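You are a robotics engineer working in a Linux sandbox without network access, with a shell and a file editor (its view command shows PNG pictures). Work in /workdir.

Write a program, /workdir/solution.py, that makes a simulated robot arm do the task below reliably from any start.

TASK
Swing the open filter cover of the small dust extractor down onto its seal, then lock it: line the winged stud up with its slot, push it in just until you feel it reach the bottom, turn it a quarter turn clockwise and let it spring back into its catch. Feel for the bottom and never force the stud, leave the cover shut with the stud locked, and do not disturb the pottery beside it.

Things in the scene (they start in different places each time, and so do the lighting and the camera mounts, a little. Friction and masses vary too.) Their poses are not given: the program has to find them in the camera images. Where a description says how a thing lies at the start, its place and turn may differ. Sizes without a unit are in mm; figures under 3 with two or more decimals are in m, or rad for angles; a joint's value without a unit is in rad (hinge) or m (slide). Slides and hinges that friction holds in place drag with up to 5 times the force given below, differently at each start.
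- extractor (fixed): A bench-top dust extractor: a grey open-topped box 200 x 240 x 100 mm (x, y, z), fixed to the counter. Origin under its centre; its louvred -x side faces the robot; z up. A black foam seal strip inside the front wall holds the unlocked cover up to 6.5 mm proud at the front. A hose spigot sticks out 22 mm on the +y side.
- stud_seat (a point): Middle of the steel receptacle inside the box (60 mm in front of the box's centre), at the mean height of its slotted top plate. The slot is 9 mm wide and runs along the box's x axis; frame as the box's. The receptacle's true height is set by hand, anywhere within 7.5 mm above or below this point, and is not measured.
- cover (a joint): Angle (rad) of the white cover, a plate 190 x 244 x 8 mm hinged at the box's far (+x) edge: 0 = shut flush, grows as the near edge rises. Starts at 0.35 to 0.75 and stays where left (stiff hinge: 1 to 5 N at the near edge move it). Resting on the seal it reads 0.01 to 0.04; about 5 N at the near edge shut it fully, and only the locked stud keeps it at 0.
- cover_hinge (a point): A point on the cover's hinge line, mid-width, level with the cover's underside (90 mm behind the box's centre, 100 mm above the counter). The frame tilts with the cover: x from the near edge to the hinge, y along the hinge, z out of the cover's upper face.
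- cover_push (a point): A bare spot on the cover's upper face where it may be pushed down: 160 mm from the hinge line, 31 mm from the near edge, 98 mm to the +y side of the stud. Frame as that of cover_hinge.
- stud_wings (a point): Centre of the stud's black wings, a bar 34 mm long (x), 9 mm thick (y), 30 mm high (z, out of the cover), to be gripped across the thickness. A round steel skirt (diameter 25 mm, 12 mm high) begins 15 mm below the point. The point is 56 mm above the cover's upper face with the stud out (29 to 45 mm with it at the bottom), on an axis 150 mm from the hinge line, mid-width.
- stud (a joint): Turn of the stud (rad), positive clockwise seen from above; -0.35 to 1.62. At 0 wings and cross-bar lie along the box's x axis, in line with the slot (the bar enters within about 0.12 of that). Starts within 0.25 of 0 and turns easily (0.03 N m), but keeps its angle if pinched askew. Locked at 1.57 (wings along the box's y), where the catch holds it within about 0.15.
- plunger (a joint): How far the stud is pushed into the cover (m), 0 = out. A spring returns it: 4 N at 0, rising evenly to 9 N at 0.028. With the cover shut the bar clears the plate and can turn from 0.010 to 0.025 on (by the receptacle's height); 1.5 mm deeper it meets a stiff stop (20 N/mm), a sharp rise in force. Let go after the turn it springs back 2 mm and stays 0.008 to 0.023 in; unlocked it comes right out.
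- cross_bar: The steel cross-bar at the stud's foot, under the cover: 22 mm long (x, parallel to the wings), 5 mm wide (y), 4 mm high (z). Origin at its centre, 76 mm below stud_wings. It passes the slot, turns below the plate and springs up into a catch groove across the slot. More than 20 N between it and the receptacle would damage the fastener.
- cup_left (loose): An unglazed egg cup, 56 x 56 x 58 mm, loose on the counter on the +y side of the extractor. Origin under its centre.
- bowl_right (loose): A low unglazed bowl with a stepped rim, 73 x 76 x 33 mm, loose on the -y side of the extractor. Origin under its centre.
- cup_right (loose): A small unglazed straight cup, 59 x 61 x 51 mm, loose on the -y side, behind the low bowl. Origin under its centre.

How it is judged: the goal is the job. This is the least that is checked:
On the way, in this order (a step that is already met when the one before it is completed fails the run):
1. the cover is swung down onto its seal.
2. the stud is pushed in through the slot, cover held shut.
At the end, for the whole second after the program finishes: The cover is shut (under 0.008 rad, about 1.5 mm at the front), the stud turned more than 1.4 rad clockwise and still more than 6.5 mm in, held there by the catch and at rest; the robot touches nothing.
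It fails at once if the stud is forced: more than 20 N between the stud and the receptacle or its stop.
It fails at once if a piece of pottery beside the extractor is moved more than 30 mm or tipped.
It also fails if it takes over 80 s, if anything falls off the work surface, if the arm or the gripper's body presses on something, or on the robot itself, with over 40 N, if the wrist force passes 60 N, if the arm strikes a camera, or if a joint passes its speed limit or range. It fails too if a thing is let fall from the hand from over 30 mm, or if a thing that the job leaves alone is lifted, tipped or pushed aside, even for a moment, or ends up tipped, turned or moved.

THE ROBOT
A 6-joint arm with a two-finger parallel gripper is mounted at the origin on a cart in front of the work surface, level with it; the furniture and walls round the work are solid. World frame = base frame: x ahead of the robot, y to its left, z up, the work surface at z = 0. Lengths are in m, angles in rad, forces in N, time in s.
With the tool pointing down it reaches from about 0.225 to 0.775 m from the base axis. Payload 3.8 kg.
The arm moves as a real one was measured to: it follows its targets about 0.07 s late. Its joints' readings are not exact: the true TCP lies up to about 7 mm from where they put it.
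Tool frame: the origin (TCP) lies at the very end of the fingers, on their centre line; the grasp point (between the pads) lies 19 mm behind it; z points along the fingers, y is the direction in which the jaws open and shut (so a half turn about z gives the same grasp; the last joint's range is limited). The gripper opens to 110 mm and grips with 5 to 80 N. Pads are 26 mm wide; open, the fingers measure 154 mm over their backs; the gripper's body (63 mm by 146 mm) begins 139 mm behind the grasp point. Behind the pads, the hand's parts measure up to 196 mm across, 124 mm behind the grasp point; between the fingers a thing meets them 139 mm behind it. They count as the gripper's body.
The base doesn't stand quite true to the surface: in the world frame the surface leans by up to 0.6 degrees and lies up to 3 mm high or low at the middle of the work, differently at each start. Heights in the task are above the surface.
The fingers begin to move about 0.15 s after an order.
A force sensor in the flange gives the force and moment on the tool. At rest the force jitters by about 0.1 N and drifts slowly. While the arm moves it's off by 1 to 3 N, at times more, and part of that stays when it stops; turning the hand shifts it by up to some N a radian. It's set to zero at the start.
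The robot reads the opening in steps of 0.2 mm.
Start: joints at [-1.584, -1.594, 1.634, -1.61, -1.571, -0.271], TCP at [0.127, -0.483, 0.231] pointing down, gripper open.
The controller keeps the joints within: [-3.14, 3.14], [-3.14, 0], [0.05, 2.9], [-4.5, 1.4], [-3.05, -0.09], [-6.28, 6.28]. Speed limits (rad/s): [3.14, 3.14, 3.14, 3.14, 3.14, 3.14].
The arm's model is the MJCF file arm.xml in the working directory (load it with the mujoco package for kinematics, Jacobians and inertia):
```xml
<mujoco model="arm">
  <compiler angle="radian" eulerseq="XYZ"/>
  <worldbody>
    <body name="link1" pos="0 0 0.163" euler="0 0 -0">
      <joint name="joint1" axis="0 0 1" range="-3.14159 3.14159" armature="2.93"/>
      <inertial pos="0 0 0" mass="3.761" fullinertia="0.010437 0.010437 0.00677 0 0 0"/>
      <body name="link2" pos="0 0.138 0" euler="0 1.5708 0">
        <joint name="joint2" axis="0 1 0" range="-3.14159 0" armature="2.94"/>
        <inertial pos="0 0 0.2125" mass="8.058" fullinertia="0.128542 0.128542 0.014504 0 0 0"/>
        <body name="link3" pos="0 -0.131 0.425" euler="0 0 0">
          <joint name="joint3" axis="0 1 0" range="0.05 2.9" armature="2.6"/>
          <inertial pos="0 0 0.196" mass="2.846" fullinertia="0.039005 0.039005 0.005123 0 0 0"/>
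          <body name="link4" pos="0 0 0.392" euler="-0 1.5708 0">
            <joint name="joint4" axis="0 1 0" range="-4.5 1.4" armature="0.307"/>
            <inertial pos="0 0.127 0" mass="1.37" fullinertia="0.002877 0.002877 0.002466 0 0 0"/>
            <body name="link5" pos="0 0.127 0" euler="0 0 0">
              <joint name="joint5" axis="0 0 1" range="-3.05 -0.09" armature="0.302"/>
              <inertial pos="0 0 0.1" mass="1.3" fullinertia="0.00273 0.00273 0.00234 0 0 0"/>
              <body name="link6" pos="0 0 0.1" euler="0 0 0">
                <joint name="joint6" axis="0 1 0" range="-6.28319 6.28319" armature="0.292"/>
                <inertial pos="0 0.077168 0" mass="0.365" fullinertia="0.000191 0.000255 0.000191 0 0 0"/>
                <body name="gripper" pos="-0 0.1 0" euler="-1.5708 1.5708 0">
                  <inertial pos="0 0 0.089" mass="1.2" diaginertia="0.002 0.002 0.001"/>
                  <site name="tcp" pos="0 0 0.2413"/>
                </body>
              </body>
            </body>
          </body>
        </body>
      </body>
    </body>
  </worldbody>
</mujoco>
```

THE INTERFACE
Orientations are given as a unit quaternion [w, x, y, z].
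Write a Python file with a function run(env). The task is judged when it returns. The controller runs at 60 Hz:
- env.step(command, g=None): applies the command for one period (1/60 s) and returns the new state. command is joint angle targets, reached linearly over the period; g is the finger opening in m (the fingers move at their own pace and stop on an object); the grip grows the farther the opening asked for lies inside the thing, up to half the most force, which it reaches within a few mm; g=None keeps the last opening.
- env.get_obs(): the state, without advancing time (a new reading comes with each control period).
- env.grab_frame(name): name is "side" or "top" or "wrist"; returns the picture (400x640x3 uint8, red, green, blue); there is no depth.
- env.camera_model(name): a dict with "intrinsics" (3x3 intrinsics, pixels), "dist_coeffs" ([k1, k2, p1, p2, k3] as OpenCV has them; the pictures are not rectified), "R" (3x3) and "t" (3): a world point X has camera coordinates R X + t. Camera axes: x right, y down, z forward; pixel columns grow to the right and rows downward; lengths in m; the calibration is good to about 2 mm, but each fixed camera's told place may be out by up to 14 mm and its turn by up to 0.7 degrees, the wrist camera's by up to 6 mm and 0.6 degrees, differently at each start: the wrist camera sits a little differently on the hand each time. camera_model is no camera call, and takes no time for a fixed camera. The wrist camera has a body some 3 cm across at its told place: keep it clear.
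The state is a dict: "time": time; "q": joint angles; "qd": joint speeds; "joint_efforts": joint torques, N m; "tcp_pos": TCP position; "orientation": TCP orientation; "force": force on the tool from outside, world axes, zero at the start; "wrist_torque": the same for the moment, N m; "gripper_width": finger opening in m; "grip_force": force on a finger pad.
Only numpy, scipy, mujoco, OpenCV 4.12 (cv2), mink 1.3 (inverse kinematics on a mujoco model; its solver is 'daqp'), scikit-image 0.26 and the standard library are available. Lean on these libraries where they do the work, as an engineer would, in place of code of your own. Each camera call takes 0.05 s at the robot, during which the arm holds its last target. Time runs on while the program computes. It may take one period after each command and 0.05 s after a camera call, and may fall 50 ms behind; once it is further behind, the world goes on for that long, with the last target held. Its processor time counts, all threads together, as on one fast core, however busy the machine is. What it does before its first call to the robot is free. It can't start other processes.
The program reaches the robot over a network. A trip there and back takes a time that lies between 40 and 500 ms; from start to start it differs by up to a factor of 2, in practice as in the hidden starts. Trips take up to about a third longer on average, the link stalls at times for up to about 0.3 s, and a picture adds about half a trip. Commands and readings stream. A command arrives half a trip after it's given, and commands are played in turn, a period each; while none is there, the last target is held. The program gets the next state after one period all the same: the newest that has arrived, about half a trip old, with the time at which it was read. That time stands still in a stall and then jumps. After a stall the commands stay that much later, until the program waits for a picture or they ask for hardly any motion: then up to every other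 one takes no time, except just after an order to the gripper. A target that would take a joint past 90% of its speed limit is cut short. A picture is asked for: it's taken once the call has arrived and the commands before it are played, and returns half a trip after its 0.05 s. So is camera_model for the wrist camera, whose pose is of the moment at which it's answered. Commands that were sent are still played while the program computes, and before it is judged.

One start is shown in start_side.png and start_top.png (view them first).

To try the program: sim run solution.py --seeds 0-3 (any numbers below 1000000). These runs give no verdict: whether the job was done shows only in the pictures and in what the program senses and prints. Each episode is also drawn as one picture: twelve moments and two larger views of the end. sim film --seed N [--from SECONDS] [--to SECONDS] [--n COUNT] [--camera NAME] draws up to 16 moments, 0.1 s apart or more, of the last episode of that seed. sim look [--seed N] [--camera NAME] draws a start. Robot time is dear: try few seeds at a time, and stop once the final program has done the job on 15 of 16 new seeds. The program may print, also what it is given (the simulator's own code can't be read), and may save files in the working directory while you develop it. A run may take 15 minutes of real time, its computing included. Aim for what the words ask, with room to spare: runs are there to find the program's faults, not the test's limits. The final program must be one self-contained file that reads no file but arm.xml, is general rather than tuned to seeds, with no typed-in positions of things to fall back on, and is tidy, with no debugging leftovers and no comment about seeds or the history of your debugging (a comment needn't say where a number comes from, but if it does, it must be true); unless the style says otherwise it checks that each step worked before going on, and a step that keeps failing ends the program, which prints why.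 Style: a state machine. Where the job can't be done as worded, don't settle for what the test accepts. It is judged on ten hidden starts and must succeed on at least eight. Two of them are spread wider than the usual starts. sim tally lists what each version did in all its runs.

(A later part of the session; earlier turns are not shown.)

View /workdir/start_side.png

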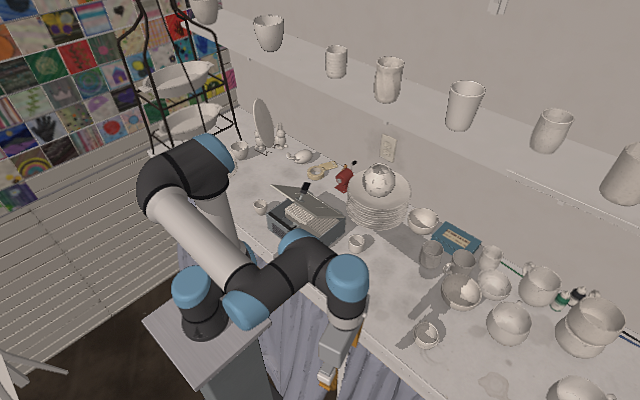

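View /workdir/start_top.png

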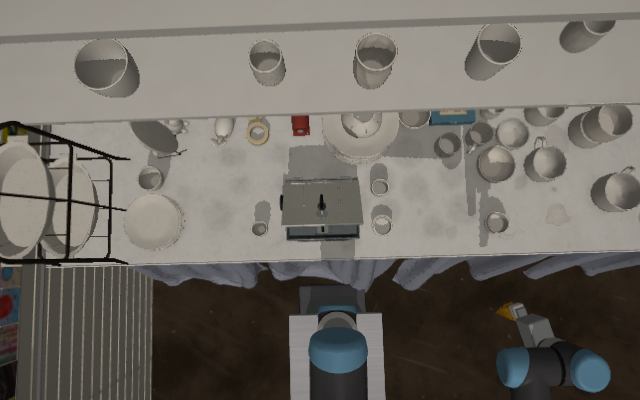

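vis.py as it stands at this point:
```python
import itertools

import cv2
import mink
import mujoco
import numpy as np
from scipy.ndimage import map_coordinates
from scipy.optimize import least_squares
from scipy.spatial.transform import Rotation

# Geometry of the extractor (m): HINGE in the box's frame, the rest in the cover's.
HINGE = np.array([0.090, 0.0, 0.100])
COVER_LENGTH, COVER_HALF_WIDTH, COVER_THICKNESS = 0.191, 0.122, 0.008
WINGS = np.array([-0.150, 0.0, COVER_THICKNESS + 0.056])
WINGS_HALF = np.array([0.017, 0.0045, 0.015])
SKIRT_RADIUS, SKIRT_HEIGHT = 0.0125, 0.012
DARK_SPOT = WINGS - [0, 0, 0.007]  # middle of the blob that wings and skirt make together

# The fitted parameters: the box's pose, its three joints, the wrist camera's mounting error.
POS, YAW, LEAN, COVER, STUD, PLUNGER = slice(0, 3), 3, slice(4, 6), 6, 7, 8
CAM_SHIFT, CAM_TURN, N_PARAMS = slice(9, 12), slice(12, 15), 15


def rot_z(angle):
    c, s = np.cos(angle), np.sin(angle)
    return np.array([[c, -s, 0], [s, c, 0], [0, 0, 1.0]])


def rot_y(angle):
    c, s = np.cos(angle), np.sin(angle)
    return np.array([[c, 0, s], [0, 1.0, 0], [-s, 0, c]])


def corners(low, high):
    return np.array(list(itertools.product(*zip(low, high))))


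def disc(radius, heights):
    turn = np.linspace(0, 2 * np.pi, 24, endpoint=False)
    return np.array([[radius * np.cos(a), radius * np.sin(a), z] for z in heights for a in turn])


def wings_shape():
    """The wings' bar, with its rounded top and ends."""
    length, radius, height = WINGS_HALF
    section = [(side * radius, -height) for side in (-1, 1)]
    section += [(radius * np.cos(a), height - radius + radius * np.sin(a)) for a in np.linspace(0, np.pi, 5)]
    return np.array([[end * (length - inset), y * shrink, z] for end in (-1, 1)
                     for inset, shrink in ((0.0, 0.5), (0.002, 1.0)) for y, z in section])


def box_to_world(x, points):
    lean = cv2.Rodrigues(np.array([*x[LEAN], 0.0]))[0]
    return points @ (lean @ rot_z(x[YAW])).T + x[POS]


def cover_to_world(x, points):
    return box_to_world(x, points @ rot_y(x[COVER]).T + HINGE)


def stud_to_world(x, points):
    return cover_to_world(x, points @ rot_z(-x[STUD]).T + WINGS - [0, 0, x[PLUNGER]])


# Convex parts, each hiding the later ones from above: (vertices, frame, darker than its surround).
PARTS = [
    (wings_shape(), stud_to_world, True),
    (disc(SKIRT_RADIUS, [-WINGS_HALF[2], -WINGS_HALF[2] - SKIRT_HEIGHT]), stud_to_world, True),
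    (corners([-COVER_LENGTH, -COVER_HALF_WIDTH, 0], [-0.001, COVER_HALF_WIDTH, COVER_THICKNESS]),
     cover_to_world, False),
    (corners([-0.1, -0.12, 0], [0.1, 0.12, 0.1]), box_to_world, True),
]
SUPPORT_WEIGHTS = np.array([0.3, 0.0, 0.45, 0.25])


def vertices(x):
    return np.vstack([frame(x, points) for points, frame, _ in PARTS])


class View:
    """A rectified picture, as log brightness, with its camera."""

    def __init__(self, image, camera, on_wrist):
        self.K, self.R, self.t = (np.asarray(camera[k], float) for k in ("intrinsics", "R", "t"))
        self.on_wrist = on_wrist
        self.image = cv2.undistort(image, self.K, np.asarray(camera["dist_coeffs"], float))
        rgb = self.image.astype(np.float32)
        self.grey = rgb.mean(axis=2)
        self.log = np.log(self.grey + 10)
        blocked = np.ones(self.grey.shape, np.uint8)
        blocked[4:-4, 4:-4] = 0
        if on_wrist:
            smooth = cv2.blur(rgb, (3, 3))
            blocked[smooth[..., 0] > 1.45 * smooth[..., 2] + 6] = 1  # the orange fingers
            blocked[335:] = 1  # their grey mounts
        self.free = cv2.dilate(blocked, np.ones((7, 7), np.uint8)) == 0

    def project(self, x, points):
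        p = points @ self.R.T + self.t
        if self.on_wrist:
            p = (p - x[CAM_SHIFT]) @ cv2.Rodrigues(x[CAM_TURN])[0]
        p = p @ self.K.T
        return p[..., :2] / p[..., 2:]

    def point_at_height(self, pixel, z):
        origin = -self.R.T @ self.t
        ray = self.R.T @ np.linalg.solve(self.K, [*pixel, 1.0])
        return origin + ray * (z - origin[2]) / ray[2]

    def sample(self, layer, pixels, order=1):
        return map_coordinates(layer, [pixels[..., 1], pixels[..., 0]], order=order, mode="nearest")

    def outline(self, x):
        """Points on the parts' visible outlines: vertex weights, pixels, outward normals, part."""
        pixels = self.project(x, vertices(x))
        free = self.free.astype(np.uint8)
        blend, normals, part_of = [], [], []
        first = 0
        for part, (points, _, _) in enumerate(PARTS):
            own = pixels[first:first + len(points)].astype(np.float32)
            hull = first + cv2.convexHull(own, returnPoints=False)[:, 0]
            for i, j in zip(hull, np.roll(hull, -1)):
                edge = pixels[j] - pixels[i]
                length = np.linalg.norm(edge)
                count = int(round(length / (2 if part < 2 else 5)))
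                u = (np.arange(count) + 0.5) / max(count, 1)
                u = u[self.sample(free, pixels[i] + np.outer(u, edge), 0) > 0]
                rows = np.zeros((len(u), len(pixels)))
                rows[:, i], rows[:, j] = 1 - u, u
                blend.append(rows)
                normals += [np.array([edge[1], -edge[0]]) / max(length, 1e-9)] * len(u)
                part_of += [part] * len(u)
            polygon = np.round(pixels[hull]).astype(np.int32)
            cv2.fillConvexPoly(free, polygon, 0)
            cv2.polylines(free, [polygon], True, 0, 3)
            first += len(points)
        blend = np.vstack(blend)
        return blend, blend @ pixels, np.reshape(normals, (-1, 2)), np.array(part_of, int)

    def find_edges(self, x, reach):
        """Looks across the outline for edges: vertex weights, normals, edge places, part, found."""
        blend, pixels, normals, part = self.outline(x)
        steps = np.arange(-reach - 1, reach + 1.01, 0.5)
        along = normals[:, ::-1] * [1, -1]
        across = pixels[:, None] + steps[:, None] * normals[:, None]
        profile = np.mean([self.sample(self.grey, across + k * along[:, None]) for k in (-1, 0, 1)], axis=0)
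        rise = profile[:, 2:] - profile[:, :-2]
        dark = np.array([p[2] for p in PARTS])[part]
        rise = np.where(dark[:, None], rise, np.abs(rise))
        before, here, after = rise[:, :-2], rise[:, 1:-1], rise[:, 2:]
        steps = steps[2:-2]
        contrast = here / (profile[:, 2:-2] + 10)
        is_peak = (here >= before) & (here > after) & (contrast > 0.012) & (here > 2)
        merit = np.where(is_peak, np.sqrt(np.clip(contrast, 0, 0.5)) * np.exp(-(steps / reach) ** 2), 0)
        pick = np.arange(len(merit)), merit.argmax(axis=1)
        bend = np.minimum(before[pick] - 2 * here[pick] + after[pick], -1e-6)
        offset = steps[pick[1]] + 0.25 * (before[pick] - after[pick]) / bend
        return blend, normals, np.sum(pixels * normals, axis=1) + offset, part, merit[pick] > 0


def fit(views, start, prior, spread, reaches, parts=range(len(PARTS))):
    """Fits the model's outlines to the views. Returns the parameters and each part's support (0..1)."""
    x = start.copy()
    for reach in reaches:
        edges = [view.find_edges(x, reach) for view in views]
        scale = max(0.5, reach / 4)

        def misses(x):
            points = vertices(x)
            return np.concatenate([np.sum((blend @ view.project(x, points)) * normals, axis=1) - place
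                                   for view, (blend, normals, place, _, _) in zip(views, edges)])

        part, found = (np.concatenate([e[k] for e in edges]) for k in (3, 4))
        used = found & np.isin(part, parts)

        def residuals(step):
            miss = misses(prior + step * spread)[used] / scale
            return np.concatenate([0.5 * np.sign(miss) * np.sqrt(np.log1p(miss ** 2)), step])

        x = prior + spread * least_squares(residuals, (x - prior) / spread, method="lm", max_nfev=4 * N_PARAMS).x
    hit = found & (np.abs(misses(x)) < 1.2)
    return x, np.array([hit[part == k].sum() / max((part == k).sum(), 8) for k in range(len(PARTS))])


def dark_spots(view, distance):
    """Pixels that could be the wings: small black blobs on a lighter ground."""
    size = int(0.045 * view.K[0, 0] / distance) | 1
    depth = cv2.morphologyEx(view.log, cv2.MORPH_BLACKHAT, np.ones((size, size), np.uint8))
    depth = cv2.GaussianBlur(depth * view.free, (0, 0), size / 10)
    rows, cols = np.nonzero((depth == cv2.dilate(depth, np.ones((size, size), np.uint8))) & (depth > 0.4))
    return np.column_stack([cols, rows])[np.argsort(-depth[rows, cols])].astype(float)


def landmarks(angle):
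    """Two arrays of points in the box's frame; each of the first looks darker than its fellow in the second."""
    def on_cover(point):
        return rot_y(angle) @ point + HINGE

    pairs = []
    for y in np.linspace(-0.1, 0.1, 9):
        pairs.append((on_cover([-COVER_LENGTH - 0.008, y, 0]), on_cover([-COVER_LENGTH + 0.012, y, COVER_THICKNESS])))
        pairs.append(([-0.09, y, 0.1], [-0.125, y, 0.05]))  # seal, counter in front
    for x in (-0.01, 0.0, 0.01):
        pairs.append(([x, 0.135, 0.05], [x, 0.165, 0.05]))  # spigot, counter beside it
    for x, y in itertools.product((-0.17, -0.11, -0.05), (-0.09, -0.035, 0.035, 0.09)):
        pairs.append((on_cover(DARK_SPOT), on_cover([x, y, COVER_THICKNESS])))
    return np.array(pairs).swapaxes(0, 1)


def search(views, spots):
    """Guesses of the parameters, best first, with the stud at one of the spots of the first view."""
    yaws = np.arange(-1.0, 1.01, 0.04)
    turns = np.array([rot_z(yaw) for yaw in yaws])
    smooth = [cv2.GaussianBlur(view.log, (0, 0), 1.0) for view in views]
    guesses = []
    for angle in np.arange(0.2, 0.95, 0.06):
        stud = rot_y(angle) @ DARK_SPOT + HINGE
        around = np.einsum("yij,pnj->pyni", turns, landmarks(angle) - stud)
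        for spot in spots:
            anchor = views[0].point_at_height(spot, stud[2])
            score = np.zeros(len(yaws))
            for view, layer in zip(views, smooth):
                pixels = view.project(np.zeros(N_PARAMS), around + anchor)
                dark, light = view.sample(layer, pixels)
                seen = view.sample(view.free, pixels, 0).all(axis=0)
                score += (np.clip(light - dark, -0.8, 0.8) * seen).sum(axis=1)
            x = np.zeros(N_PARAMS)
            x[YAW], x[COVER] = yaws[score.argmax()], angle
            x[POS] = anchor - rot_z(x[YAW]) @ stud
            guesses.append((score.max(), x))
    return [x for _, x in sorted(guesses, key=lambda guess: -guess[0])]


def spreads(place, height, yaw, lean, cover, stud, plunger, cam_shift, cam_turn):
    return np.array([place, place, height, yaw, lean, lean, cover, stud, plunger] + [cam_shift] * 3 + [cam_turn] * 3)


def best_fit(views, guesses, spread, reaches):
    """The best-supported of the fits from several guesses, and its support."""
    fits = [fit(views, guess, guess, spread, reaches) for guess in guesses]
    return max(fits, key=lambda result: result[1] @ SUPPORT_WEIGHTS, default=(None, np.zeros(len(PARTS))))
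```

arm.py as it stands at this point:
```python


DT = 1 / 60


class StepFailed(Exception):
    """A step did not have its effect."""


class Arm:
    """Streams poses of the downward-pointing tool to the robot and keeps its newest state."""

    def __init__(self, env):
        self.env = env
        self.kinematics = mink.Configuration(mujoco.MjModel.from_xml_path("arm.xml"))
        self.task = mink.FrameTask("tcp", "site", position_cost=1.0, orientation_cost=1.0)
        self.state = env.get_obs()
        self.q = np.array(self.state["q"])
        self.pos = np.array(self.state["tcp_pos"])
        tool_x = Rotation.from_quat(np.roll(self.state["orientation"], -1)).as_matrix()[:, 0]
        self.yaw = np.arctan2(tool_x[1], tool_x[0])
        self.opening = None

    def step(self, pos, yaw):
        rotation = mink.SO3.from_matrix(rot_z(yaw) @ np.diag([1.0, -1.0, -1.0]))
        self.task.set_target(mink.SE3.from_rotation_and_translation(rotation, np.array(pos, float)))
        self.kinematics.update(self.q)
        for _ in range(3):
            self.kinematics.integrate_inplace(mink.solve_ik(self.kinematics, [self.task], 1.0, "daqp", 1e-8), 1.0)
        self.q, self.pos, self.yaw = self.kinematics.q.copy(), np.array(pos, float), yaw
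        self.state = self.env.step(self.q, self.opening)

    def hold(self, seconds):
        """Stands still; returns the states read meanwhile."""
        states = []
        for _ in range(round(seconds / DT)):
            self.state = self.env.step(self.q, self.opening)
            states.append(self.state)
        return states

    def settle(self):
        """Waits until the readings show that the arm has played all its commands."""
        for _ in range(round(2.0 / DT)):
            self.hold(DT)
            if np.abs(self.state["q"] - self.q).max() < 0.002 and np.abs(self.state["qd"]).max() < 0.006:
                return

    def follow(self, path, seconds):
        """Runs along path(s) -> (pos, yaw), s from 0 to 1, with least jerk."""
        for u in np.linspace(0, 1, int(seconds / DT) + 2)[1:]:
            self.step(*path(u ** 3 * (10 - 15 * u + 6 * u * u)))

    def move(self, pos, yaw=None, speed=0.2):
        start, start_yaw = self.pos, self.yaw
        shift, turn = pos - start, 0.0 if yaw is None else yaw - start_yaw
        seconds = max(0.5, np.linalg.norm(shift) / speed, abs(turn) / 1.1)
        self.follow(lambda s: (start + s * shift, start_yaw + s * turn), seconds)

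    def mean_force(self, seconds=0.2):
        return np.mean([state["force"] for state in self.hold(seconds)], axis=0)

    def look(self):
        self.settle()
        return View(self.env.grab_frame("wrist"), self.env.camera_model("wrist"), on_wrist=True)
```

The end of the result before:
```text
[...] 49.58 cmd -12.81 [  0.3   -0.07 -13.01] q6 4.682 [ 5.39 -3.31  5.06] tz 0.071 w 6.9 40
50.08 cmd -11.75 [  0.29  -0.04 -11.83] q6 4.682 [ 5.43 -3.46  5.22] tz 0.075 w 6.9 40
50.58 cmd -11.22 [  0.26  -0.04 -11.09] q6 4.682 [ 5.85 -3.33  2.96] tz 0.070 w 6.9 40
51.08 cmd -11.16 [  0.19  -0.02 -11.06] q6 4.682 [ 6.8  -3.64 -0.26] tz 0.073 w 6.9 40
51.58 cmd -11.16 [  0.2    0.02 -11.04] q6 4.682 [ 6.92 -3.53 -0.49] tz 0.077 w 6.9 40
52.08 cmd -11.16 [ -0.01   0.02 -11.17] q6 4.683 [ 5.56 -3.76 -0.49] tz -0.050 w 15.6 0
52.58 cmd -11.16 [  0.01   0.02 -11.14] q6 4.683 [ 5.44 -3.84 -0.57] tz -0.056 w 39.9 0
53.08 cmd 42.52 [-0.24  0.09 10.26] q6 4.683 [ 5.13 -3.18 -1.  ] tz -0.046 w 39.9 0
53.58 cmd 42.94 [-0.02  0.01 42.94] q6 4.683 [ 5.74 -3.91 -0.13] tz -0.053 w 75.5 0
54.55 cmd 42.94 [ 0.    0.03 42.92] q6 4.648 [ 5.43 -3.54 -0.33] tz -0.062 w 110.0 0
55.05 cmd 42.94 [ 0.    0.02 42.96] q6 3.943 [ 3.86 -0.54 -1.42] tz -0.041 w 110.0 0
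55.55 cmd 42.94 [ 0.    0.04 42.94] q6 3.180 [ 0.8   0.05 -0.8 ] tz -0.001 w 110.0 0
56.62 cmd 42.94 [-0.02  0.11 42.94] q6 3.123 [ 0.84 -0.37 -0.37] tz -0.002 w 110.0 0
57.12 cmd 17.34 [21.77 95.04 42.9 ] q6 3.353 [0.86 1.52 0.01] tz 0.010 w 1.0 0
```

```bash
cd /workdir; cat > solution.py <<'E'
"""Shuts the dust extractor's cover and locks its quarter-turn stud.

The extractor is found by fitting the outlines of a simple model to camera pictures. Pictures taken
at several turns of the hand also reveal the wrist camera's mounting error. Heights are found by
touch, creeping slowly enough that the link's delay cannot build up a harmful force.
"""
import itertools
from collections import Counter

import cv2
import mink
import mujoco
import numpy as np
from scipy.ndimage import map_coordinates
from scipy.optimize import least_squares
from scipy.spatial.transform import Rotation

cv2.setNumThreads(1)

# ---------------------------------------------------------------- model of the extractor

# Sizes (m): HINGE in the box's frame, the rest in the cover's.
HINGE = np.array([0.090, 0.0, 0.100])
COVER_LENGTH, COVER_HALF_WIDTH, COVER_THICKNESS = 0.191, 0.122, 0.008
PUSH_SPOT = np.array([-0.160, 0.098, COVER_THICKNESS])
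WINGS_ABOVE_COVER = 0.056
WINGS = np.array([-0.150, 0.0, COVER_THICKNESS + WINGS_ABOVE_COVER])
WINGS_HALF = np.array([0.017, 0.0045, 0.015])
SKIRT_RADIUS, SKIRT_HEIGHT = 0.0125, 0.012
DARK_SPOT = WINGS - [0, 0, 0.007]  # middle of the blob that wings and skirt make together

# The fitted parameters x: the box's pose, its three joints, the wrist camera's mounting error.
POS, YAW, LEAN, COVER, STUD, PLUNGER = slice(0, 3), 3, slice(4, 6), 6, 7, 8
CAM_SHIFT, CAM_TURN, N_PARAMS = slice(9, 12), slice(12, 15), 15


def rot_y(angle):
    return cv2.Rodrigues(np.array([0.0, angle, 0.0]))[0]


def rot_z(angle):
    return cv2.Rodrigues(np.array([0.0, 0.0, angle]))[0]


def changed(x, values):
    """A copy of x with some entries, given as {index: value}, replaced."""
    x = x.copy()
    x[list(values)] = list(values.values())
    return x


def box_to_world(x, points):
    lean = cv2.Rodrigues(np.array([*x[LEAN], 0.0]))[0]
    return points @ (lean @ rot_z(x[YAW])).T + x[POS]


def cover_to_world(x, points):
    return box_to_world(x, points @ rot_y(x[COVER]).T + HINGE)


def stud_to_world(x, points):
    return cover_to_world(x, points @ rot_z(-x[STUD]).T + WINGS - [0, 0, x[PLUNGER]])


def block_shape(low, high):
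    return np.array(list(itertools.product(*zip(low, high))))


def wings_shape():
    """The wings' bar, with its rounded top and ends."""
    length, radius, height = WINGS_HALF
    section = [(side * radius, -height) for side in (-1, 1)]
    section += [(radius * np.cos(a), height - radius + radius * np.sin(a)) for a in np.linspace(0, np.pi, 5)]
    return np.array([[end * (length - inset), y * shrink, z] for end in (-1, 1)
                     for inset, shrink in ((0.0, 0.5), (0.002, 1.0)) for y, z in section])


def skirt_shape():
    return np.array([[SKIRT_RADIUS * np.cos(a), SKIRT_RADIUS * np.sin(a), -WINGS_HALF[2] - drop]
                     for drop in (0, SKIRT_HEIGHT) for a in np.linspace(0, 2 * np.pi, 24, endpoint=False)])


# Convex parts, each hiding the later ones from above: (vertices, frame, darker than its surround).
PARTS = [
    (wings_shape(), stud_to_world, True),
    (skirt_shape(), stud_to_world, True),
    (block_shape([-COVER_LENGTH, -COVER_HALF_WIDTH, 0], [-0.001, COVER_HALF_WIDTH, COVER_THICKNESS]),
     cover_to_world, False),
    (block_shape([-0.1, -0.12, 0], [0.1, 0.12, 0.1]), box_to_world, True),
]
WINGS_PART, SKIRT_PART, COVER_PART, BOX_PART = range(len(PARTS))
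SUPPORT_WEIGHTS = np.array([0.35, 0.1, 0.4, 0.15])


def vertices(x):
    return np.vstack([frame(x, points) for points, frame, _ in PARTS])


def landmarks(angle):
    """Two arrays of points in the box's frame; each of the first looks darker than its fellow in the second."""
    def on_cover(point):
        return rot_y(angle) @ point + HINGE

    pairs = []
    for y in np.linspace(-0.1, 0.1, 9):
        pairs.append((on_cover([-COVER_LENGTH - 0.008, y, 0]),  # the box's inside, the cover's edge
                      on_cover([-COVER_LENGTH + 0.012, y, COVER_THICKNESS])))
        pairs.append(([-0.09, y, 0.1], [-0.125, y, 0.05]))  # the seal, the counter in front
    for x in (-0.01, 0.0, 0.01):
        pairs.append(([x, 0.135, 0.05], [x, 0.165, 0.05]))  # the spigot, the counter beside it
    for x, y in itertools.product((-0.17, -0.11, -0.05), (-0.09, -0.035, 0.035, 0.09)):
        pairs.append((on_cover(DARK_SPOT), on_cover([x, y, COVER_THICKNESS])))  # the stud, the cover
    return np.array(pairs).swapaxes(0, 1)


# ---------------------------------------------------------------- vision

def sample(layer, pixels, order=1):
    return map_coordinates(layer, [pixels[..., 1], pixels[..., 0]], order=order, mode="nearest")


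class View:
    """A rectified picture with its camera."""

    def __init__(self, image, camera, on_wrist):
        self.K, self.R, self.t = (np.asarray(camera[key], float) for key in ("intrinsics", "R", "t"))
        self.origin = -self.R.T @ self.t
        self.on_wrist = on_wrist
        rgb = cv2.undistort(image, self.K, np.asarray(camera["dist_coeffs"], float)).astype(np.float32)
        self.grey = rgb.mean(axis=2)
        self.log_grey = np.log(self.grey + 10)
        blocked = np.ones(self.grey.shape, np.uint8)
        blocked[4:-4, 4:-4] = 0
        if on_wrist:
            smooth = cv2.blur(rgb, (3, 3))
            blocked[smooth[..., 0] > 1.45 * smooth[..., 2] + 6] = 1  # the orange fingers
            blocked[335:] = 1  # their grey mounts
        self.free = cv2.dilate(blocked, np.ones((7, 7), np.uint8)) == 0

    def project(self, x, points):
        seen = points @ self.R.T + self.t
        if self.on_wrist:
            seen = (seen - x[CAM_SHIFT]) @ cv2.Rodrigues(x[CAM_TURN])[0]
        seen = seen @ self.K.T
        return seen[..., :2] / seen[..., 2:]

    def point_at_height(self, pixel, z):
        ray = self.R.T @ np.linalg.solve(self.K, [*pixel, 1.0])
        return self.origin + ray * (z - self.origin[2]) / ray[2]

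    def dark_spots(self, z):
        """Pixels that could be the stud at height z: small black blobs on a lighter ground."""
        size = int(0.045 * self.K[0, 0] / (self.origin[2] - z)) | 1
        window = np.ones((size, size), np.uint8)
        depth = cv2.morphologyEx(self.log_grey, cv2.MORPH_BLACKHAT, window)
        depth = cv2.GaussianBlur(depth * self.free, (0, 0), size / 10)
        rows, columns = np.nonzero((depth == cv2.dilate(depth, window)) & (depth > 0.3))
        return np.column_stack([columns, rows]).astype(float)

    def outline(self, x):
        """Points on the parts' visible outlines: their vertex weights, pixels, outward normals and part."""
        pixels = self.project(x, vertices(x))
        free = self.free.astype(np.uint8)
        weights, normals, parts = [], [], []
        first = 0
        for part, (points, _, _) in enumerate(PARTS):
            own = pixels[first:first + len(points)].astype(np.float32)
            hull = first + cv2.convexHull(own, returnPoints=False)[:, 0]
            for i, j in zip(hull, np.roll(hull, -1)):
                edge = pixels[j] - pixels[i]
                length = np.linalg.norm(edge)
                count = round(length / (2 if part <= SKIRT_PART else 5))
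                share = (np.arange(count) + 0.5) / max(count, 1)
                share = share[sample(free, pixels[i] + np.outer(share, edge), 0) > 0]
                rows = np.zeros((len(share), len(pixels)))
                rows[:, i], rows[:, j] = 1 - share, share
                weights.append(rows)
                normals += [np.array([edge[1], -edge[0]]) / max(length, 1e-9)] * len(share)
                parts += [part] * len(share)
            polygon = np.round(pixels[hull]).astype(np.int32)
            cv2.fillConvexPoly(free, polygon, 0)
            cv2.polylines(free, [polygon], True, 0, 3)
            first += len(points)
        weights = np.vstack(weights)
        return weights, weights @ pixels, np.reshape(normals, (-1, 2)), np.array(parts, int)

    def find_edges(self, x, reach):
        """Looks for an edge within `reach` pixels across each outline point.

        Returns the points' vertex weights and normals, the edges' places along the normals, the
        points' parts and whether each has an edge at all.
        """
        weights, pixels, normals, parts = self.outline(x)
        steps = np.arange(-reach - 1, reach + 1.01, 0.5)
        along = normals[:, None, ::-1] * [1, -1]
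        across = pixels[:, None] + steps[:, None] * normals[:, None]
        profile = np.mean([sample(self.grey, across + k * along) for k in (-1, 0, 1)], axis=0)
        rise = profile[:, 2:] - profile[:, :-2]
        is_dark = np.array([dark for _, _, dark in PARTS])[parts]
        rise = np.where(is_dark[:, None], rise, np.abs(rise))
        before, here, after = rise[:, :-2], rise[:, 1:-1], rise[:, 2:]
        steps = steps[2:-2]
        contrast = np.clip(here / (profile[:, 2:-2] + 10), 0, 0.5)
        is_peak = (here >= before) & (here > after) & (contrast > 0.012) & (here > 2)
        merit = is_peak * np.sqrt(contrast) * np.exp(-(steps / reach) ** 2)
        best = np.arange(len(merit)), merit.argmax(axis=1)
        bend = np.minimum(before[best] - 2 * here[best] + after[best], -1e-6)
        offset = steps[best[1]] + 0.25 * (before[best] - after[best]) / bend
        return weights, normals, np.sum(pixels * normals, axis=1) + offset, parts, merit[best] > 0


def search(views, spots):
    """Guesses of x for the open extractor, best first, with the stud at one of the first view's spots."""
    yaws = np.arange(-1.0, 1.01, 0.04)
    turns = np.array([rot_z(yaw) for yaw in yaws])
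    layers = [cv2.GaussianBlur(view.log_grey, (0, 0), 1.0) for view in views]
    guesses = []
    for angle in np.arange(0.2, 0.95, 0.06):
        stud = rot_y(angle) @ DARK_SPOT + HINGE
        around_stud = np.einsum("yij,pnj->pyni", turns, landmarks(angle) - stud)
        for spot in spots:
            x = np.zeros(N_PARAMS)
            anchor = views[0].point_at_height(spot, stud[2])
            score = np.zeros(len(yaws))
            for view, layer in zip(views, layers):
                pixels = view.project(x, around_stud + anchor)
                dark, light = sample(layer, pixels)
                score += (np.clip(light - dark, -0.8, 0.8) * sample(view.free, pixels, 0).all(axis=0)).sum(axis=1)
            x[YAW], x[COVER] = yaws[score.argmax()], angle
            x[POS] = anchor - rot_z(x[YAW]) @ stud
            guesses.append((score.max(), x))
    return [x for _, x in sorted(guesses, key=lambda guess: -guess[0])]


def spreads(place=0, height=0, yaw=0, lean=0, cover=0, stud=0, plunger=0, cam_shift=0, cam_turn=0):
    """How far each parameter may be expected to lie from a guess; 0 keeps it fixed."""
    return np.array([place, place, height, yaw, lean, lean, cover, stud, plunger] + [cam_shift] * 3 + [cam_turn] * 3)


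def fit(views, guess, spread, reaches):
    """Fits the outlines to the views. Returns x and its support: each part's share of outline on an edge."""
    x, steps = guess, np.zeros(N_PARAMS)
    for reach in reaches:
        edges = [view.find_edges(x, reach) for view in views]
        parts, found = (np.concatenate([edge[k] for edge in edges]) for k in (3, 4))
        scale = max(0.5, reach / 4)

        def misses(trial):
            points = vertices(trial)
            return np.concatenate([np.sum((weights @ view.project(trial, points)) * normals, axis=1) - places
                                   for view, (weights, normals, places, _, _) in zip(views, edges)])

        def residuals(trial_steps):
            miss = misses(guess + trial_steps * spread)[found] / scale
            return np.concatenate([0.5 * np.sign(miss) * np.sqrt(np.log1p(miss ** 2)), trial_steps])  # Cauchy loss

        steps = least_squares(residuals, steps, ftol=1e-4, max_nfev=10).x
        x = guess + steps * spread
    hit = found & (np.abs(misses(x)) < 1.2)
    return x, np.array([hit[parts == k].sum() / max((parts == k).sum(), 8) for k in range(len(PARTS))])


def best_fit(views, guesses, spread, reaches, least_support):
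    """The best-supported fit from several guesses; fails if a part in {part: share} has less support."""
    if not guesses:
        raise StepFailed("nothing in the picture looks like the stud")
    x, support = max((fit(views, guess, spread, reaches) for guess in guesses),
                     key=lambda result: result[1] @ SUPPORT_WEIGHTS)
    if any(support[part] < share for part, share in least_support.items()):
        raise StepFailed(f"the model does not match the pictures (support {np.round(support, 2)})")
    return x


# ---------------------------------------------------------------- motion

DT = 1 / 60
ARM_STIFFNESS = 17e3  # N/m, vertical, of the joint servos
BUMP_FORCE = 30.0  # N, a change that stops any move
LEAD_TIME = 0.35  # s of creeping that may be ordered ahead of the newest reading
SIDE_DEADBAND, SIDE_ADMITTANCE = 2.0, 8e-5  # N, m/s per N


class StepFailed(Exception):
    """A step did not have its effect."""


class Arm:
    """Streams tool poses to the robot and keeps its newest state.

    A pose is a position, a yaw and a tilt by which the downward-pointing hand leans toward the robot.
    """

    def __init__(self, env):
        self.env = env
        self.kinematics = mink.Configuration(mujoco.MjModel.from_xml_path("arm.xml"))
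        self.task = mink.FrameTask("tcp", "site", position_cost=1.0, orientation_cost=1.0)
        self.state = env.get_obs()
        self.q = np.array(self.state["q"])
        self.pos = np.array(self.state["tcp_pos"])
        tool_x = Rotation.from_quat(np.roll(self.state["orientation"], -1)).apply([1, 0, 0])
        self.yaw, self.tilt = np.arctan2(tool_x[1], tool_x[0]), 0.0
        self.opening = self.state["gripper_width"]
        self.zero = np.zeros(3)

    @property
    def force(self):
        return self.state["force"] - self.zero

    @property
    def height(self):
        return self.state["tcp_pos"][2]

    def send(self):
        self.state = self.env.step(self.q, self.opening)

    def step(self, pos, yaw, tilt=0.0):
        rotation = mink.SO3.from_matrix(rot_y(-tilt) @ rot_z(yaw) @ np.diag([1.0, -1.0, -1.0]))
        self.task.set_target(mink.SE3.from_rotation_and_translation(rotation, pos))
        self.kinematics.update(self.q)
        for _ in range(3):
            self.kinematics.integrate_inplace(mink.solve_ik(self.kinematics, [self.task], 1.0, "daqp", 1e-8), 1.0)
        self.q, self.pos, self.yaw, self.tilt = self.kinematics.q.copy(), pos, yaw, tilt
        self.send()

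    def wait(self, seconds, until=lambda: False):
        """Stands still for so long by the robot's clock, or until the condition is met."""
        end = self.state["time"] + seconds
        while self.state["time"] < end and not until():
            self.send()

    def settle(self):
        """Waits until the unloaded arm has played all its commands."""
        self.wait(2.0, lambda: np.abs(self.state["q"] - self.q).max() < 0.002
                  and np.abs(self.state["qd"]).max() < 0.006)

    def mean_force(self):
        forces = []
        for _ in range(8):
            self.send()
            forces.append(self.force)
        return np.mean(forces, axis=0)

    def tare(self):
        self.settle()
        self.zero = self.zero + self.mean_force()

    def follow(self, path, seconds, torque_limit=np.inf):
        """Runs along path(s) -> pose, s from 0 to 1, with least jerk; stops on a bump or a jam."""
        start = self.state
        for u in np.linspace(0, 1, int(seconds / DT) + 2)[1:]:
            self.step(*path(u ** 3 * (10 - 15 * u + 6 * u * u)))
            if np.linalg.norm(self.state["force"] - start["force"]) > BUMP_FORCE:
                raise StepFailed("the hand ran into something")
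            if abs(self.state["wrist_torque"][2] - start["wrist_torque"][2]) > torque_limit:
                raise StepFailed("the stud jams")

    def move(self, pos, yaw=None, tilt=0.0, speed=0.2, turn_speed=1.1, torque_limit=np.inf):
        start, start_yaw, start_tilt = self.pos, self.yaw, self.tilt
        shift, turn = np.asarray(pos) - start, 0.0 if yaw is None else yaw - start_yaw
        seconds = max(0.5, np.linalg.norm(shift) / speed, abs(turn) / turn_speed)
        self.follow(lambda s: (start + s * shift, start_yaw + s * turn, start_tilt + s * (tilt - start_tilt)),
                    seconds, torque_limit)

    def move_to_height(self, z, speed=0.15):
        self.move([*self.pos[:2], z], tilt=self.tilt, speed=speed)

    def creep(self, speed, end_height, felt, give_way=False):
        """Creeps up (speed > 0) or down until felt(height, upward force); False if it gets to the end first.

        The target stays close to the newest reading, so a slow or stalled link slows the hand down
        instead of driving it on blind. With give_way the hand also yields to sideways force.
        """
        way = np.sign(speed)
        deadline = self.state["time"] + 2 * abs((end_height - self.height) / speed) + 2
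        while way * (end_height - self.height) > 0 and self.state["time"] < deadline:
            force, pos = self.force, self.pos.copy()
            if felt(self.height, force[2]):
                return True
            target_played = self.height - force[2] / ARM_STIFFNESS
            if way * (pos[2] - target_played) < abs(speed) * LEAD_TIME:
                pos[2] += speed * DT
                if give_way:
                    pos[:2] += SIDE_ADMITTANCE * DT * (force[:2] - np.clip(force[:2], -SIDE_DEADBAND, SIDE_DEADBAND))
            self.step(pos, self.yaw, self.tilt)
        return False

    def ease_jaws(self, opening):
        for self.opening in np.linspace(self.opening, opening, 24):
            self.send()

    def look(self):
        self.settle()
        return View(self.env.grab_frame("wrist"), self.env.camera_model("wrist"), on_wrist=True)


class StopFeeler:
    """Feels a stiff stop on the way down: the force rises sharply over what it was just before."""

    def __init__(self, start_height, rise, first_level, least, most):
        self.start_height, self.rise, self.least, self.most = start_height, rise, least, most
        self.level = first_level
        self.heights, self.forces = [], []

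    def __call__(self, height, force):
        self.heights.append(height)
        self.forces.append(force)
        heights, forces = np.array(self.heights), np.array(self.forces)
        just_before = (heights > height + 0.0005) & (heights < min(height + 0.0013, self.start_height - 0.0005))
        if just_before.sum() >= 3:
            self.level = np.median(forces[just_before])
        return forces[-3:].mean() > np.clip(self.level + self.rise, self.least, self.most)


# ---------------------------------------------------------------- the job

SURVEY_HEIGHT = 0.34  # of the fingertips, clear of the stud on the wide-open cover
HAND_MAX_X = 0.55  # keeps the hand and wrist clear of the shelf over the back of the counter
WIDE_OPEN, AROUND_WINGS = 0.11, 0.032
HOVER = WINGS_ABOVE_COVER + 0.04  # fingertips over the shut cover's face when they must clear the stud
GRIP_HEIGHT = WINGS_ABOVE_COVER - 0.006  # ... and when they hold the wings
STUD_SPEED, COVER_SPEED = 0.002, 0.004  # m/s while feeling
STUD_FORCE_LIMIT = 14.0  # N on the hand, the spring's share included
STOP_STIFFNESS = 8.5e3  # N/m, of the stud's stop, the fingers and the arm in series
JAM_TORQUE = 0.4  # N m
QUARTER_TURN = np.pi / 2
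MAX_TRIES, TIME_LIMIT = 3, 78.0


class Job:
    """The state machine: each state does one step, checks it and returns the next state."""

    def __init__(self, env):
        self.env, self.arm = env, Arm(env)
        self.x = None  # the newest fit
        self.face = None  # height of the shut cover's upper face, by touch
        self.stud_out = None  # fingertip height at which the gripped stud is fully out
        self.feeler = None
        self.holding = False
        self.failures = Counter()
        # Where to go on when a state fails; any other state is simply tried again.
        self.fallback = {self.grip: self.sight_stud, self.line_up: self.sight_stud, self.push: self.sight_stud,
                         self.turn: self.sight_stud, self.ease_into_catch: self.sight_stud,
                         self.shut_cover: self.survey}

    def run(self):
        state = self.find
        while state:
            if self.arm.state["time"] > TIME_LIMIT:
                print(f"Giving up: out of time before {state.__name__}.")
                return
            try:
                state = state()
            except StepFailed as failure:
                print(f"{state.__name__} failed: {failure}")
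                self.failures[state] += 1
                try:
                    self.back_off()
                except StepFailed as stuck:
                    print(f"Giving up: cannot back off: {stuck}.")
                    return
                if self.failures[state] >= MAX_TRIES:
                    print(f"Giving up: {state.__name__} failed {MAX_TRIES} times.")
                    return
                state = self.fallback.get(state, state)
        print(f"Done after {self.arm.state['time']:.1f} s: the cover is shut and the stud locked.")

    def find(self):
        """Finds the extractor roughly, in the top camera's picture."""
        view = View(self.env.grab_frame("top"), self.env.camera_model("top"), on_wrist=False)
        stud_height = (rot_y(0.55) @ DARK_SPOT + HINGE)[2]
        spots = []
        for spot in view.dark_spots(stud_height):
            ahead, left, _ = view.point_at_height(spot, stud_height)
            if ahead > 0.25 and np.hypot(ahead, left) < 0.8:  # within the arm's reach
                spots.append(spot)
        spread = spreads(place=0.02, height=0.005, yaw=0.1, lean=0.005, cover=0.1, stud=0.1)
        self.x = best_fit([view], search([view], spots)[:8], spread, (4, 3, 2), {COVER_PART: 0.6})
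        return self.survey

    def survey(self):
        """Measures the box's pose and the cover's angle with the wrist camera."""
        arm, tries = self.arm, self.failures[self.survey]
        stud = cover_to_world(self.x, DARK_SPOT)
        over_stud = [min(stud[0], HAND_MAX_X) - 0.025 * tries, stud[1], SURVEY_HEIGHT]
        arm.opening = WIDE_OPEN
        arm.move_to_height(SURVEY_HEIGHT)
        views = []
        for yaw in (0.7, 0.0, -0.7) if tries else (0.7, -0.7):
            arm.move(over_stud, yaw, speed=0.25)
            views.append(arm.look())
        spots = [spot for spot in views[0].dark_spots(stud[2])
                 if np.linalg.norm(views[0].point_at_height(spot, stud[2]) - stud) < 0.06]
        spread = spreads(place=0.02, height=0.005, yaw=0.1, lean=0.008, cover=0.1, stud=0.15,
                         cam_shift=0.003, cam_turn=0.006)
        self.x = best_fit(views, search(views, spots)[:3] + [self.x], spread, (12, 8, 5, 3, 2),
                          {WINGS_PART: 0.6, COVER_PART: 0.6})
        print(f"Extractor at {np.round(self.x[POS][:2], 3)}, turned {self.x[YAW]:.2f}, cover at {self.x[COVER]:.2f}.")
        return self.shut_cover

    def shut_cover(self):
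        """Swings the cover down with the shut fingers and presses it home on its seal."""
        arm = self.arm
        start, end = self.x[COVER] + 0.12, 0.09

        def pose(angle):
            # On the slope it is the fingertips' near edge that touches, not their middle.
            tip = cover_to_world(changed(self.x, {COVER: angle}), PUSH_SPOT - [0.007, 0, 0]) + [0.012, 0, 0]
            return tip, 0.0, np.clip(4 * (tip[0] - HAND_MAX_X), 0, 0.3)

        tip, yaw, tilt = pose(start)
        arm.opening = 0.0
        arm.move([*tip[:2], SURVEY_HEIGHT - 0.02], yaw, tilt)
        arm.move_to_height(tip[2])
        arm.tare()
        arm.follow(lambda s: pose(start + s * (end - start)), max(1.0, 3.2 * (start - end)))
        self.face, _ = self.press_home(pose(0.0)[0][2] - 0.015)
        self.x = changed(self.x, {COVER: 0.01})
        print(f"Cover shut, its face at z = {self.face:.4f}.")
        return self.sight_stud

    def sight_stud(self):
        """Measures the stud's place and turn. Views from opposite sides cancel the camera's mounting error."""
        arm = self.arm
        over_stud = [*cover_to_world(self.x, WINGS)[:2], self.face + HOVER + 0.015 * self.failures[self.sight_stud]]
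        arm.opening = WIDE_OPEN
        views = []
        for turn in (1.3, -1.3, 0.0):
            arm.move(over_stud, self.x[YAW] + turn, turn_speed=1.25)
            views.append(arm.look())
        guesses = [changed(self.x, {STUD: angle, PLUNGER: 0.0}) for angle in (self.x[STUD], -0.15, 0.15)]
        spread = spreads(place=0.005, height=0.005, yaw=0.03, lean=0.008, cover=0.02, stud=0.15,
                         cam_shift=0.003, cam_turn=0.006)
        self.x = best_fit(views, guesses, spread, (10, 6, 4, 2, 2),
                          {WINGS_PART: 0.75, SKIRT_PART: 0.5, COVER_PART: 0.5})
        if self.x[COVER] > 0.08:
            print("The cover has come open again.")
            return self.survey
        print(f"Stud turned {self.x[STUD]:.2f} from its slot.")
        return self.grip

    def grip(self):
        """Takes the wings across their thickness, at the angle at which they stand."""
        arm = self.arm
        self.stud_out = self.face + GRIP_HEIGHT
        arm.opening = AROUND_WINGS
        arm.move([*stud_to_world(self.x, np.zeros(3))[:2], arm.pos[2]], self.x[YAW] - self.x[STUD])
        arm.move_to_height(self.stud_out - self.x[PLUNGER], speed=0.06)
        arm.tare()
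        arm.ease_jaws(0.0)
        arm.wait(1.5, lambda: arm.state["grip_force"] > 30)
        arm.wait(0.1)
        if arm.state["grip_force"] < 15 or not 0.004 < arm.state["gripper_width"] < 0.012:
            raise StepFailed(f"the jaws stopped at {1000 * arm.state['gripper_width']:.1f} mm, not on the wings")
        self.holding = True
        self.feeler = StopFeeler(arm.height, rise=2.5, first_level=9.0, least=6.0, most=STUD_FORCE_LIMIT)
        return self.push if self.x[PLUNGER] else self.line_up

    def line_up(self):
        """Turns the stud until its cross-bar is in line with the slot."""
        arm = self.arm
        arm.move(arm.pos, self.x[YAW], turn_speed=0.5, torque_limit=JAM_TORQUE)
        arm.settle()
        if arm.state["gripper_width"] > 0.012:
            raise StepFailed("the wings did not turn with the jaws")
        self.x[STUD] = 0.0
        return self.push

    def push(self):
        """Pushes the stud in until the bottom is felt, then eases off to a light touch on it."""
        arm = self.arm
        if not arm.creep(-STUD_SPEED, self.stud_out - 0.035, self.feeler, give_way=True):
            raise StepFailed("no bottom within the stud's travel")
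        arm.wait(0.45)
        force = arm.mean_force()[2]
        on_stop, depth = force - self.feeler.level, self.stud_out - arm.height
        if on_stop < 2.0:
            if force > STUD_FORCE_LIMIT - 1:
                raise StepFailed("the stud drags too hard to feel its bottom")
            return self.push  # the rise did not last: not the bottom yet
        if depth < 0.010:
            raise StepFailed(f"the stud stops after {1000 * depth:.1f} mm, on the slotted plate")
        arm.move_to_height(arm.pos[2] + max(0.0, on_stop - 1.5) / STOP_STIFFNESS)
        print(f"Bottom felt {1000 * depth:.1f} mm in, with {on_stop:.1f} N on the stop.")
        return self.turn

    def turn(self):
        """Turns the stud a quarter turn clockwise."""
        arm = self.arm
        arm.move(arm.pos, self.x[YAW] - QUARTER_TURN, turn_speed=0.55, torque_limit=JAM_TORQUE)
        arm.wait(0.4)
        return self.ease_into_catch

    def ease_into_catch(self):
        """Lets the spring lift the stud until the catch takes its force off the hand, then lets go."""
        arm = self.arm
        bottom, spring = arm.height, min(self.feeler.level, arm.mean_force()[2])
        if not arm.creep(STUD_SPEED, bottom + 0.007, lambda _, force: force < spring - 4.0):
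            raise StepFailed("the catch does not hold the stud")
        arm.wait(0.3)
        self.x = changed(self.x, {STUD: QUARTER_TURN, PLUNGER: self.stud_out - arm.height})
        print(f"The catch holds the stud after {1000 * (arm.height - bottom):.1f} mm of spring-back.")
        self.let_go()
        return self.check_lock

    def check_lock(self):
        """Looks whether the stud has stayed turned and in."""
        arm = self.arm
        arm.opening = WIDE_OPEN
        arm.move([*arm.pos[:2], self.face + HOVER], self.x[YAW] - QUARTER_TURN + 0.5 * self.failures[self.check_lock])
        guesses = [self.x, changed(self.x, {PLUNGER: 0.0}), changed(self.x, {STUD: 1.2})]
        self.x = best_fit([arm.look()], guesses, spreads(place=0.0003, cover=0.01, stud=0.15, plunger=0.005),
                          (8, 4, 2, 2), {WINGS_PART: 0.6})
        print(f"Stud seen turned {self.x[STUD]:.2f} and {1000 * self.x[PLUNGER]:.1f} mm in.")
        if self.x[STUD] > 1.45 and self.x[PLUNGER] > 0.005:
            return self.check_cover
        self.failures[self.grip] += 1
        if self.failures[self.grip] >= MAX_TRIES:
            raise StepFailed("the stud does not stay locked")
        if self.x[PLUNGER] <= 0.005:
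            self.x[PLUNGER] = 0.0
        return self.grip

    def check_cover(self):
        """Feels whether the cover is fully shut; the same touch presses it home if its stiff hinge held it ajar."""
        arm = self.arm
        arm.opening = 0.0
        arm.move([*cover_to_world(self.x, PUSH_SPOT)[:2], self.face + HOVER])
        arm.move_to_height(self.face + 0.005, speed=0.1)
        arm.tare()
        _, gap = self.press_home(self.face - 0.005)
        if gap > 0.0008:
            raise StepFailed(f"the cover stood {1000 * gap:.1f} mm ajar")
        print(f"Cover felt shut to within {1000 * max(gap, 0):.1f} mm.")
        return None

    def press_home(self, lowest):
        """Presses the cover down until it is hard on the box, and lifts off.

        Returns the height of its face there and how much higher the fingers first met resistance.
        """
        arm = self.arm
        feeler = StopFeeler(arm.height, rise=3.0, first_level=10.0, least=8.0, most=BUMP_FORCE)
        if not arm.creep(-COVER_SPEED, lowest, feeler):
            raise StepFailed("the cover was not felt to shut")
        heights, forces = np.array(feeler.heights), np.array(feeler.forces)
        face = heights[-1] + forces[-1] / 12e3  # less the give of the fingertips, N/m
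        gap = heights[np.argmax(forces > 2.0)] - face
        if face > lowest + 0.027:
            raise StepFailed("something stops the cover early")
        arm.move_to_height(face + 0.008)
        arm.move_to_height(face + HOVER)
        return face, gap

    def let_go(self):
        arm = self.arm
        arm.ease_jaws(AROUND_WINGS)
        arm.wait(1.5, lambda: arm.state["gripper_width"] > 0.02)
        self.holding = False
        arm.move_to_height(self.face + HOVER, speed=0.1)

    def back_off(self):
        """After a failure: brings a held stud back out in line with its slot, and gets clear."""
        arm = self.arm
        arm.wait(0.4)
        if self.holding:
            arm.move(arm.pos, self.x[YAW], turn_speed=0.8)
            arm.creep(2 * STUD_SPEED, self.stud_out, lambda _, force: force < 1.0)
            self.x = changed(self.x, {STUD: 0.0, PLUNGER: 0.0})
        if self.face is not None and arm.pos[2] < self.face + HOVER:
            self.let_go()


def run(env):
    Job(env).run()
E
cat > log.py <<'E'

import pickle
class Rec:
    def __init__(s,env): s.e=env; s.log=[]; s.frames=[]; s.cams=[]; s.notes={'fits':[],'marks':[]}
    def step(s,q,g=None):
        o=s.e.step(q,g); s.log.append((np.array(q),g,o)); return o
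    def get_obs(s): return s.e.get_obs()
    def grab_frame(s,n):
        f=s.e.grab_frame(n); s.frames.append((n,f,len(s.log))); return f
    def camera_model(s,n):
        m=s.e.camera_model(n); s.cams.append(m); return m
_run=run;_bf=best_fit
def run(env):
    global best_fit
    np.set_printoptions(precision=4,suppress=True,linewidth=200)
    r=Rec(env)
    def best_fit(views,guesses,spread,reaches,least):
        x=None
        try: x=_bf(views,guesses,spread,reaches,least); return x
        finally: r.notes['fits'].append((len(r.frames),len(views),guesses,spread,reaches,x))
    import functools
    for n in 'find survey shut_cover sight_stud grip line_up push turn ease_into_catch check_lock check_cover back_off'.split():
        def wrap(f):
            @functools.wraps(f)
            def g(self): r.notes['marks'].append((f.__name__,len(r.log),self.arm.state['time'])); return f(self)
            return g
        setattr(Job,n,wrap(getattr(Job,n)))
    try: _run(r)
    finally:
        name='data/s_%s.pkl'%('%.5f'%r.cams[0]['t'][0])[2:]
        pickle.dump(dict(log=r.log,frames=r.frames,cams=r.cams,notes=r.notes),open(name,'wb')); print(name,' '.join('%s@%.1f'%(m[0],m[2]) for m in r.notes['marks']))
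E
cat > t6.py <<'E'
from solution import *
import pickle,glob,time
np.set_printoptions(precision=4,suppress=True,linewidth=180)
for f in sorted(glob.glob('data/r_*')):
    D=pickle.load(open(f,'rb'));V=[View(fr[1],c,fr[0]=='wrist') for fr,c in zip(D['frames'],D['cams'])]
    t=time.process_time();v=V[0]
    sp=[s for s in v.dark_spots(.22) if v.point_at_height(s,.22)[0]>.25 and np.hypot(*v.point_at_height(s,.22)[:2])<.8]
    x0=best_fit([v],search([v],sp)[:8],spreads(place=0.02, height=0.005, yaw=0.1, lean=0.005, cover=0.1, stud=0.1),(4,3,2),{});print(x0[:8],time.process_time()-t)
    stud=cover_to_world(x0,DARK_SPOT);views=V[1:3];t=time.process_time()
    spots=[s for s in views[0].dark_spots(stud[2]) if np.linalg.norm(views[0].point_at_height(s,stud[2])-stud)<.06]
    for g in search(views,spots)[:3]+[x0]: x,s=fit(views,g,spreads(.02,.005,.1,.008,.1,.15,0,.003,.006),(12,8,5,3,2));print(' ',x[:8],s)
    print(time.process_time()-t);t=time.process_time()
    for a in (x[STUD],-.15,.15): y,s=fit(V[3:6],changed(x,{COVER:.01,STUD:a}),spreads(.005,.005,.03,.008,.02,.15,0,.003,.006),(10,6,4,2,2));print(' ',y[:8],s,cover_to_world(y,WINGS))
    print(time.process_time()-t,D['notes']['shut'][:8])
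E
OMP_NUM_THREADS=1 python t6.py
```

```text
[ 0.5134 -0.0081  0.0009 -0.2002 -0.0008 -0.0001  0.3174 -0.0331] 0.628408814
  [ 0.508   0.0038  0.0028 -0.2162 -0.0036 -0.0013  0.3895 -0.0301] [0.8761 0.8958 0.9155 0.759 ]
  [ 0.508   0.0037  0.0029 -0.2164 -0.0042 -0.0014  0.39   -0.0297] [0.8761 0.8958 0.9401 0.753 ]
  [ 0.508   0.0055  0.0019 -0.2163  0.0041  0.002   0.3771 -0.038 ] [0.9    1.     0.8521 0.8012]
  [ 0.5081  0.0038  0.003  -0.2161 -0.0035 -0.0015  0.3892 -0.0318] [0.885  0.88   0.9155 0.759 ]
0.63644663
  [ 0.509   0.0042  0.002  -0.2149  0.0006 -0.0049 -0.0043 -0.0462] [0.9797 0.9733 0.886  0.374 ] [0.4493 0.0169 0.1651]
  [ 0.5089  0.0042  0.002  -0.2149  0.0007 -0.0045 -0.0045 -0.0466] [0.9848 0.96   0.8857 0.3664] [0.4493 0.0169 0.1651]
  [ 0.509   0.0042  0.002  -0.2149  0.0004 -0.0049 -0.0043 -0.0455] [0.9797 0.9733 0.8756 0.4122] [0.4493 0.0169 0.165 ]
0.5052484800000001 [ 0.5089  0.0042  0.0018 -0.215   0.0007 -0.0045 -0.0043 -0.0462]
[ 0.466   0.0087  0.0008 -0.2673 -0.0001 -0.      0.5829 -0.0335] 0.7114892959999999
  [ 0.4798  0.0019  0.0018 -0.2624 -0.0039  0.0061  0.5917 -0.0521] [0.9333 0.8696 0.9925 0.6882]
  [ 0.4803  0.0017  0.0012 -0.2642 -0.004   0.0068  0.586  -0.0547] [0.9583 0.8841 0.9849 0.5866]
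  [ 0.4834  0.0011  0.0024 -0.2628 -0.004   0.0022  0.5662 -0.0551] [0.958  0.8986 0.9585 0.5932]
  [ 0.4696  0.0046  0.0087 -0.2622 -0.0085 -0.0007  0.5697 -0.0292] [0.4065 0.1286 0.8375 0.0543]
0.654059095
  [ 0.4737  0.0031  0.007  -0.2598 -0.004  -0.0032 -0.0402 -0.0651] [0.5327 0.1507 0.4442 0.8385] [0.4129 0.0197 0.1647]
  [ 0.4737  0.0031  0.0071 -0.2598 -0.0038 -0.0032 -0.0413 -0.0713] [0.5427 0.137  0.4504 0.8385] [0.4127 0.0197 0.1646]
  [ 0.4736  0.0031  0.0073 -0.26   -0.0039 -0.0032 -0.0427 -0.0663] [0.5528 0.1216 0.4416 0.8561] [0.4126 0.0198 0.1645]
0.5666705540000003 [ 0.4789  0.002   0.0008 -0.2613 -0.0025  0.0077  0.0005 -0.0746]
[ 0.5416 -0.0369  0.      0.2829  0.0004  0.0002  0.7895  0.0671] 0.7155166100000008
  [ 0.5504 -0.0622  0.0038  0.491   0.0056 -0.0006  0.8855 -0.0597] [0.3148 0.3382 0.2177 0.2   ]
  [ 0.5546 -0.0531  0.0046  0.2286  0.0013  0.0015  0.7725  0.0995] [0.7182 0.4143 0.5441 0.3594]
  [ 0.5571 -0.0547 -0.0002  0.2648  0.0012 -0.0028  0.765   0.1045] [0.8    0.6857 0.7954 0.6093]
  [ 0.5484 -0.0342 -0.0015  0.2788 -0.0023  0.0012  0.7714  0.2647] [0.1034 0.2319 0.5992 0.3724]
0.7334435859999999
  [ 0.5517 -0.0354  0.0009  0.2771 -0.0052  0.0074  0.0244  0.2751] [0.0825 0.0286 0.5718 0.3866] [ 0.4968 -0.0505  0.169 ]
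  [ 0.5511 -0.0333  0.0009  0.2768 -0.0055  0.0069  0.0275 -0.0734] [0.087  0.039  0.5761 0.4034] [ 0.4963 -0.0483  0.1694]
  [ 0.5511 -0.0343  0.001   0.2775 -0.0065  0.0088  0.0136  0.2064] [0.0918 0.0294 0.57   0.4118] [ 0.4957 -0.0495  0.1677]
0.6527295010000005 [ 0.5565 -0.0528  0.0014  0.2757  0.0039  0.0096  0.0005  0.1103]
[ 0.5043 -0.0405  0.      0.064   0.0016  0.0002  0.5567  0.0504] 0.7248831989999998
  [ 0.4925 -0.0433 -0.0051  0.0459  0.0022 -0.0258  0.6019  0.1144] [0.9664 1.     0.8204 0.9195]
  [ 0.4888 -0.0434  0.0017  0.0466  0.0017  0.0064  0.5843  0.1173] [0.9268 0.8594 0.8877 0.9944]
  [ 0.4924 -0.0432 -0.0051  0.0463  0.0023 -0.0254  0.6013  0.1145] [0.9664 1.     0.8239 0.9195]
  [ 0.4926 -0.0432 -0.0051  0.0461  0.0025 -0.0265  0.6026  0.1147] [0.9664 1.     0.8239 0.931 ]
0.7476779459999996
  [ 0.4898 -0.0446  0.0001  0.0478  0.0036 -0.0047  0.0083  0.1234] [0.9751 0.8933 0.9658 0.3609] [ 0.4297 -0.0481  0.165 ]
  [ 0.4898 -0.0446  0.0001  0.0478  0.0036 -0.0047  0.0083  0.1219] [0.9751 0.8933 0.9658 0.3609] [ 0.4297 -0.0481  0.165 ]
  [ 0.4898 -0.0446  0.0001  0.0478  0.0036 -0.0047  0.0083  0.1236] [0.9751 0.8933 0.9658 0.3609] [ 0.4297 -0.0481  0.165 ]
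0.4981144730000011 [ 0.4888 -0.0446  0.0007  0.0473  0.0042  0.0055 -0.001   0.1226]
```

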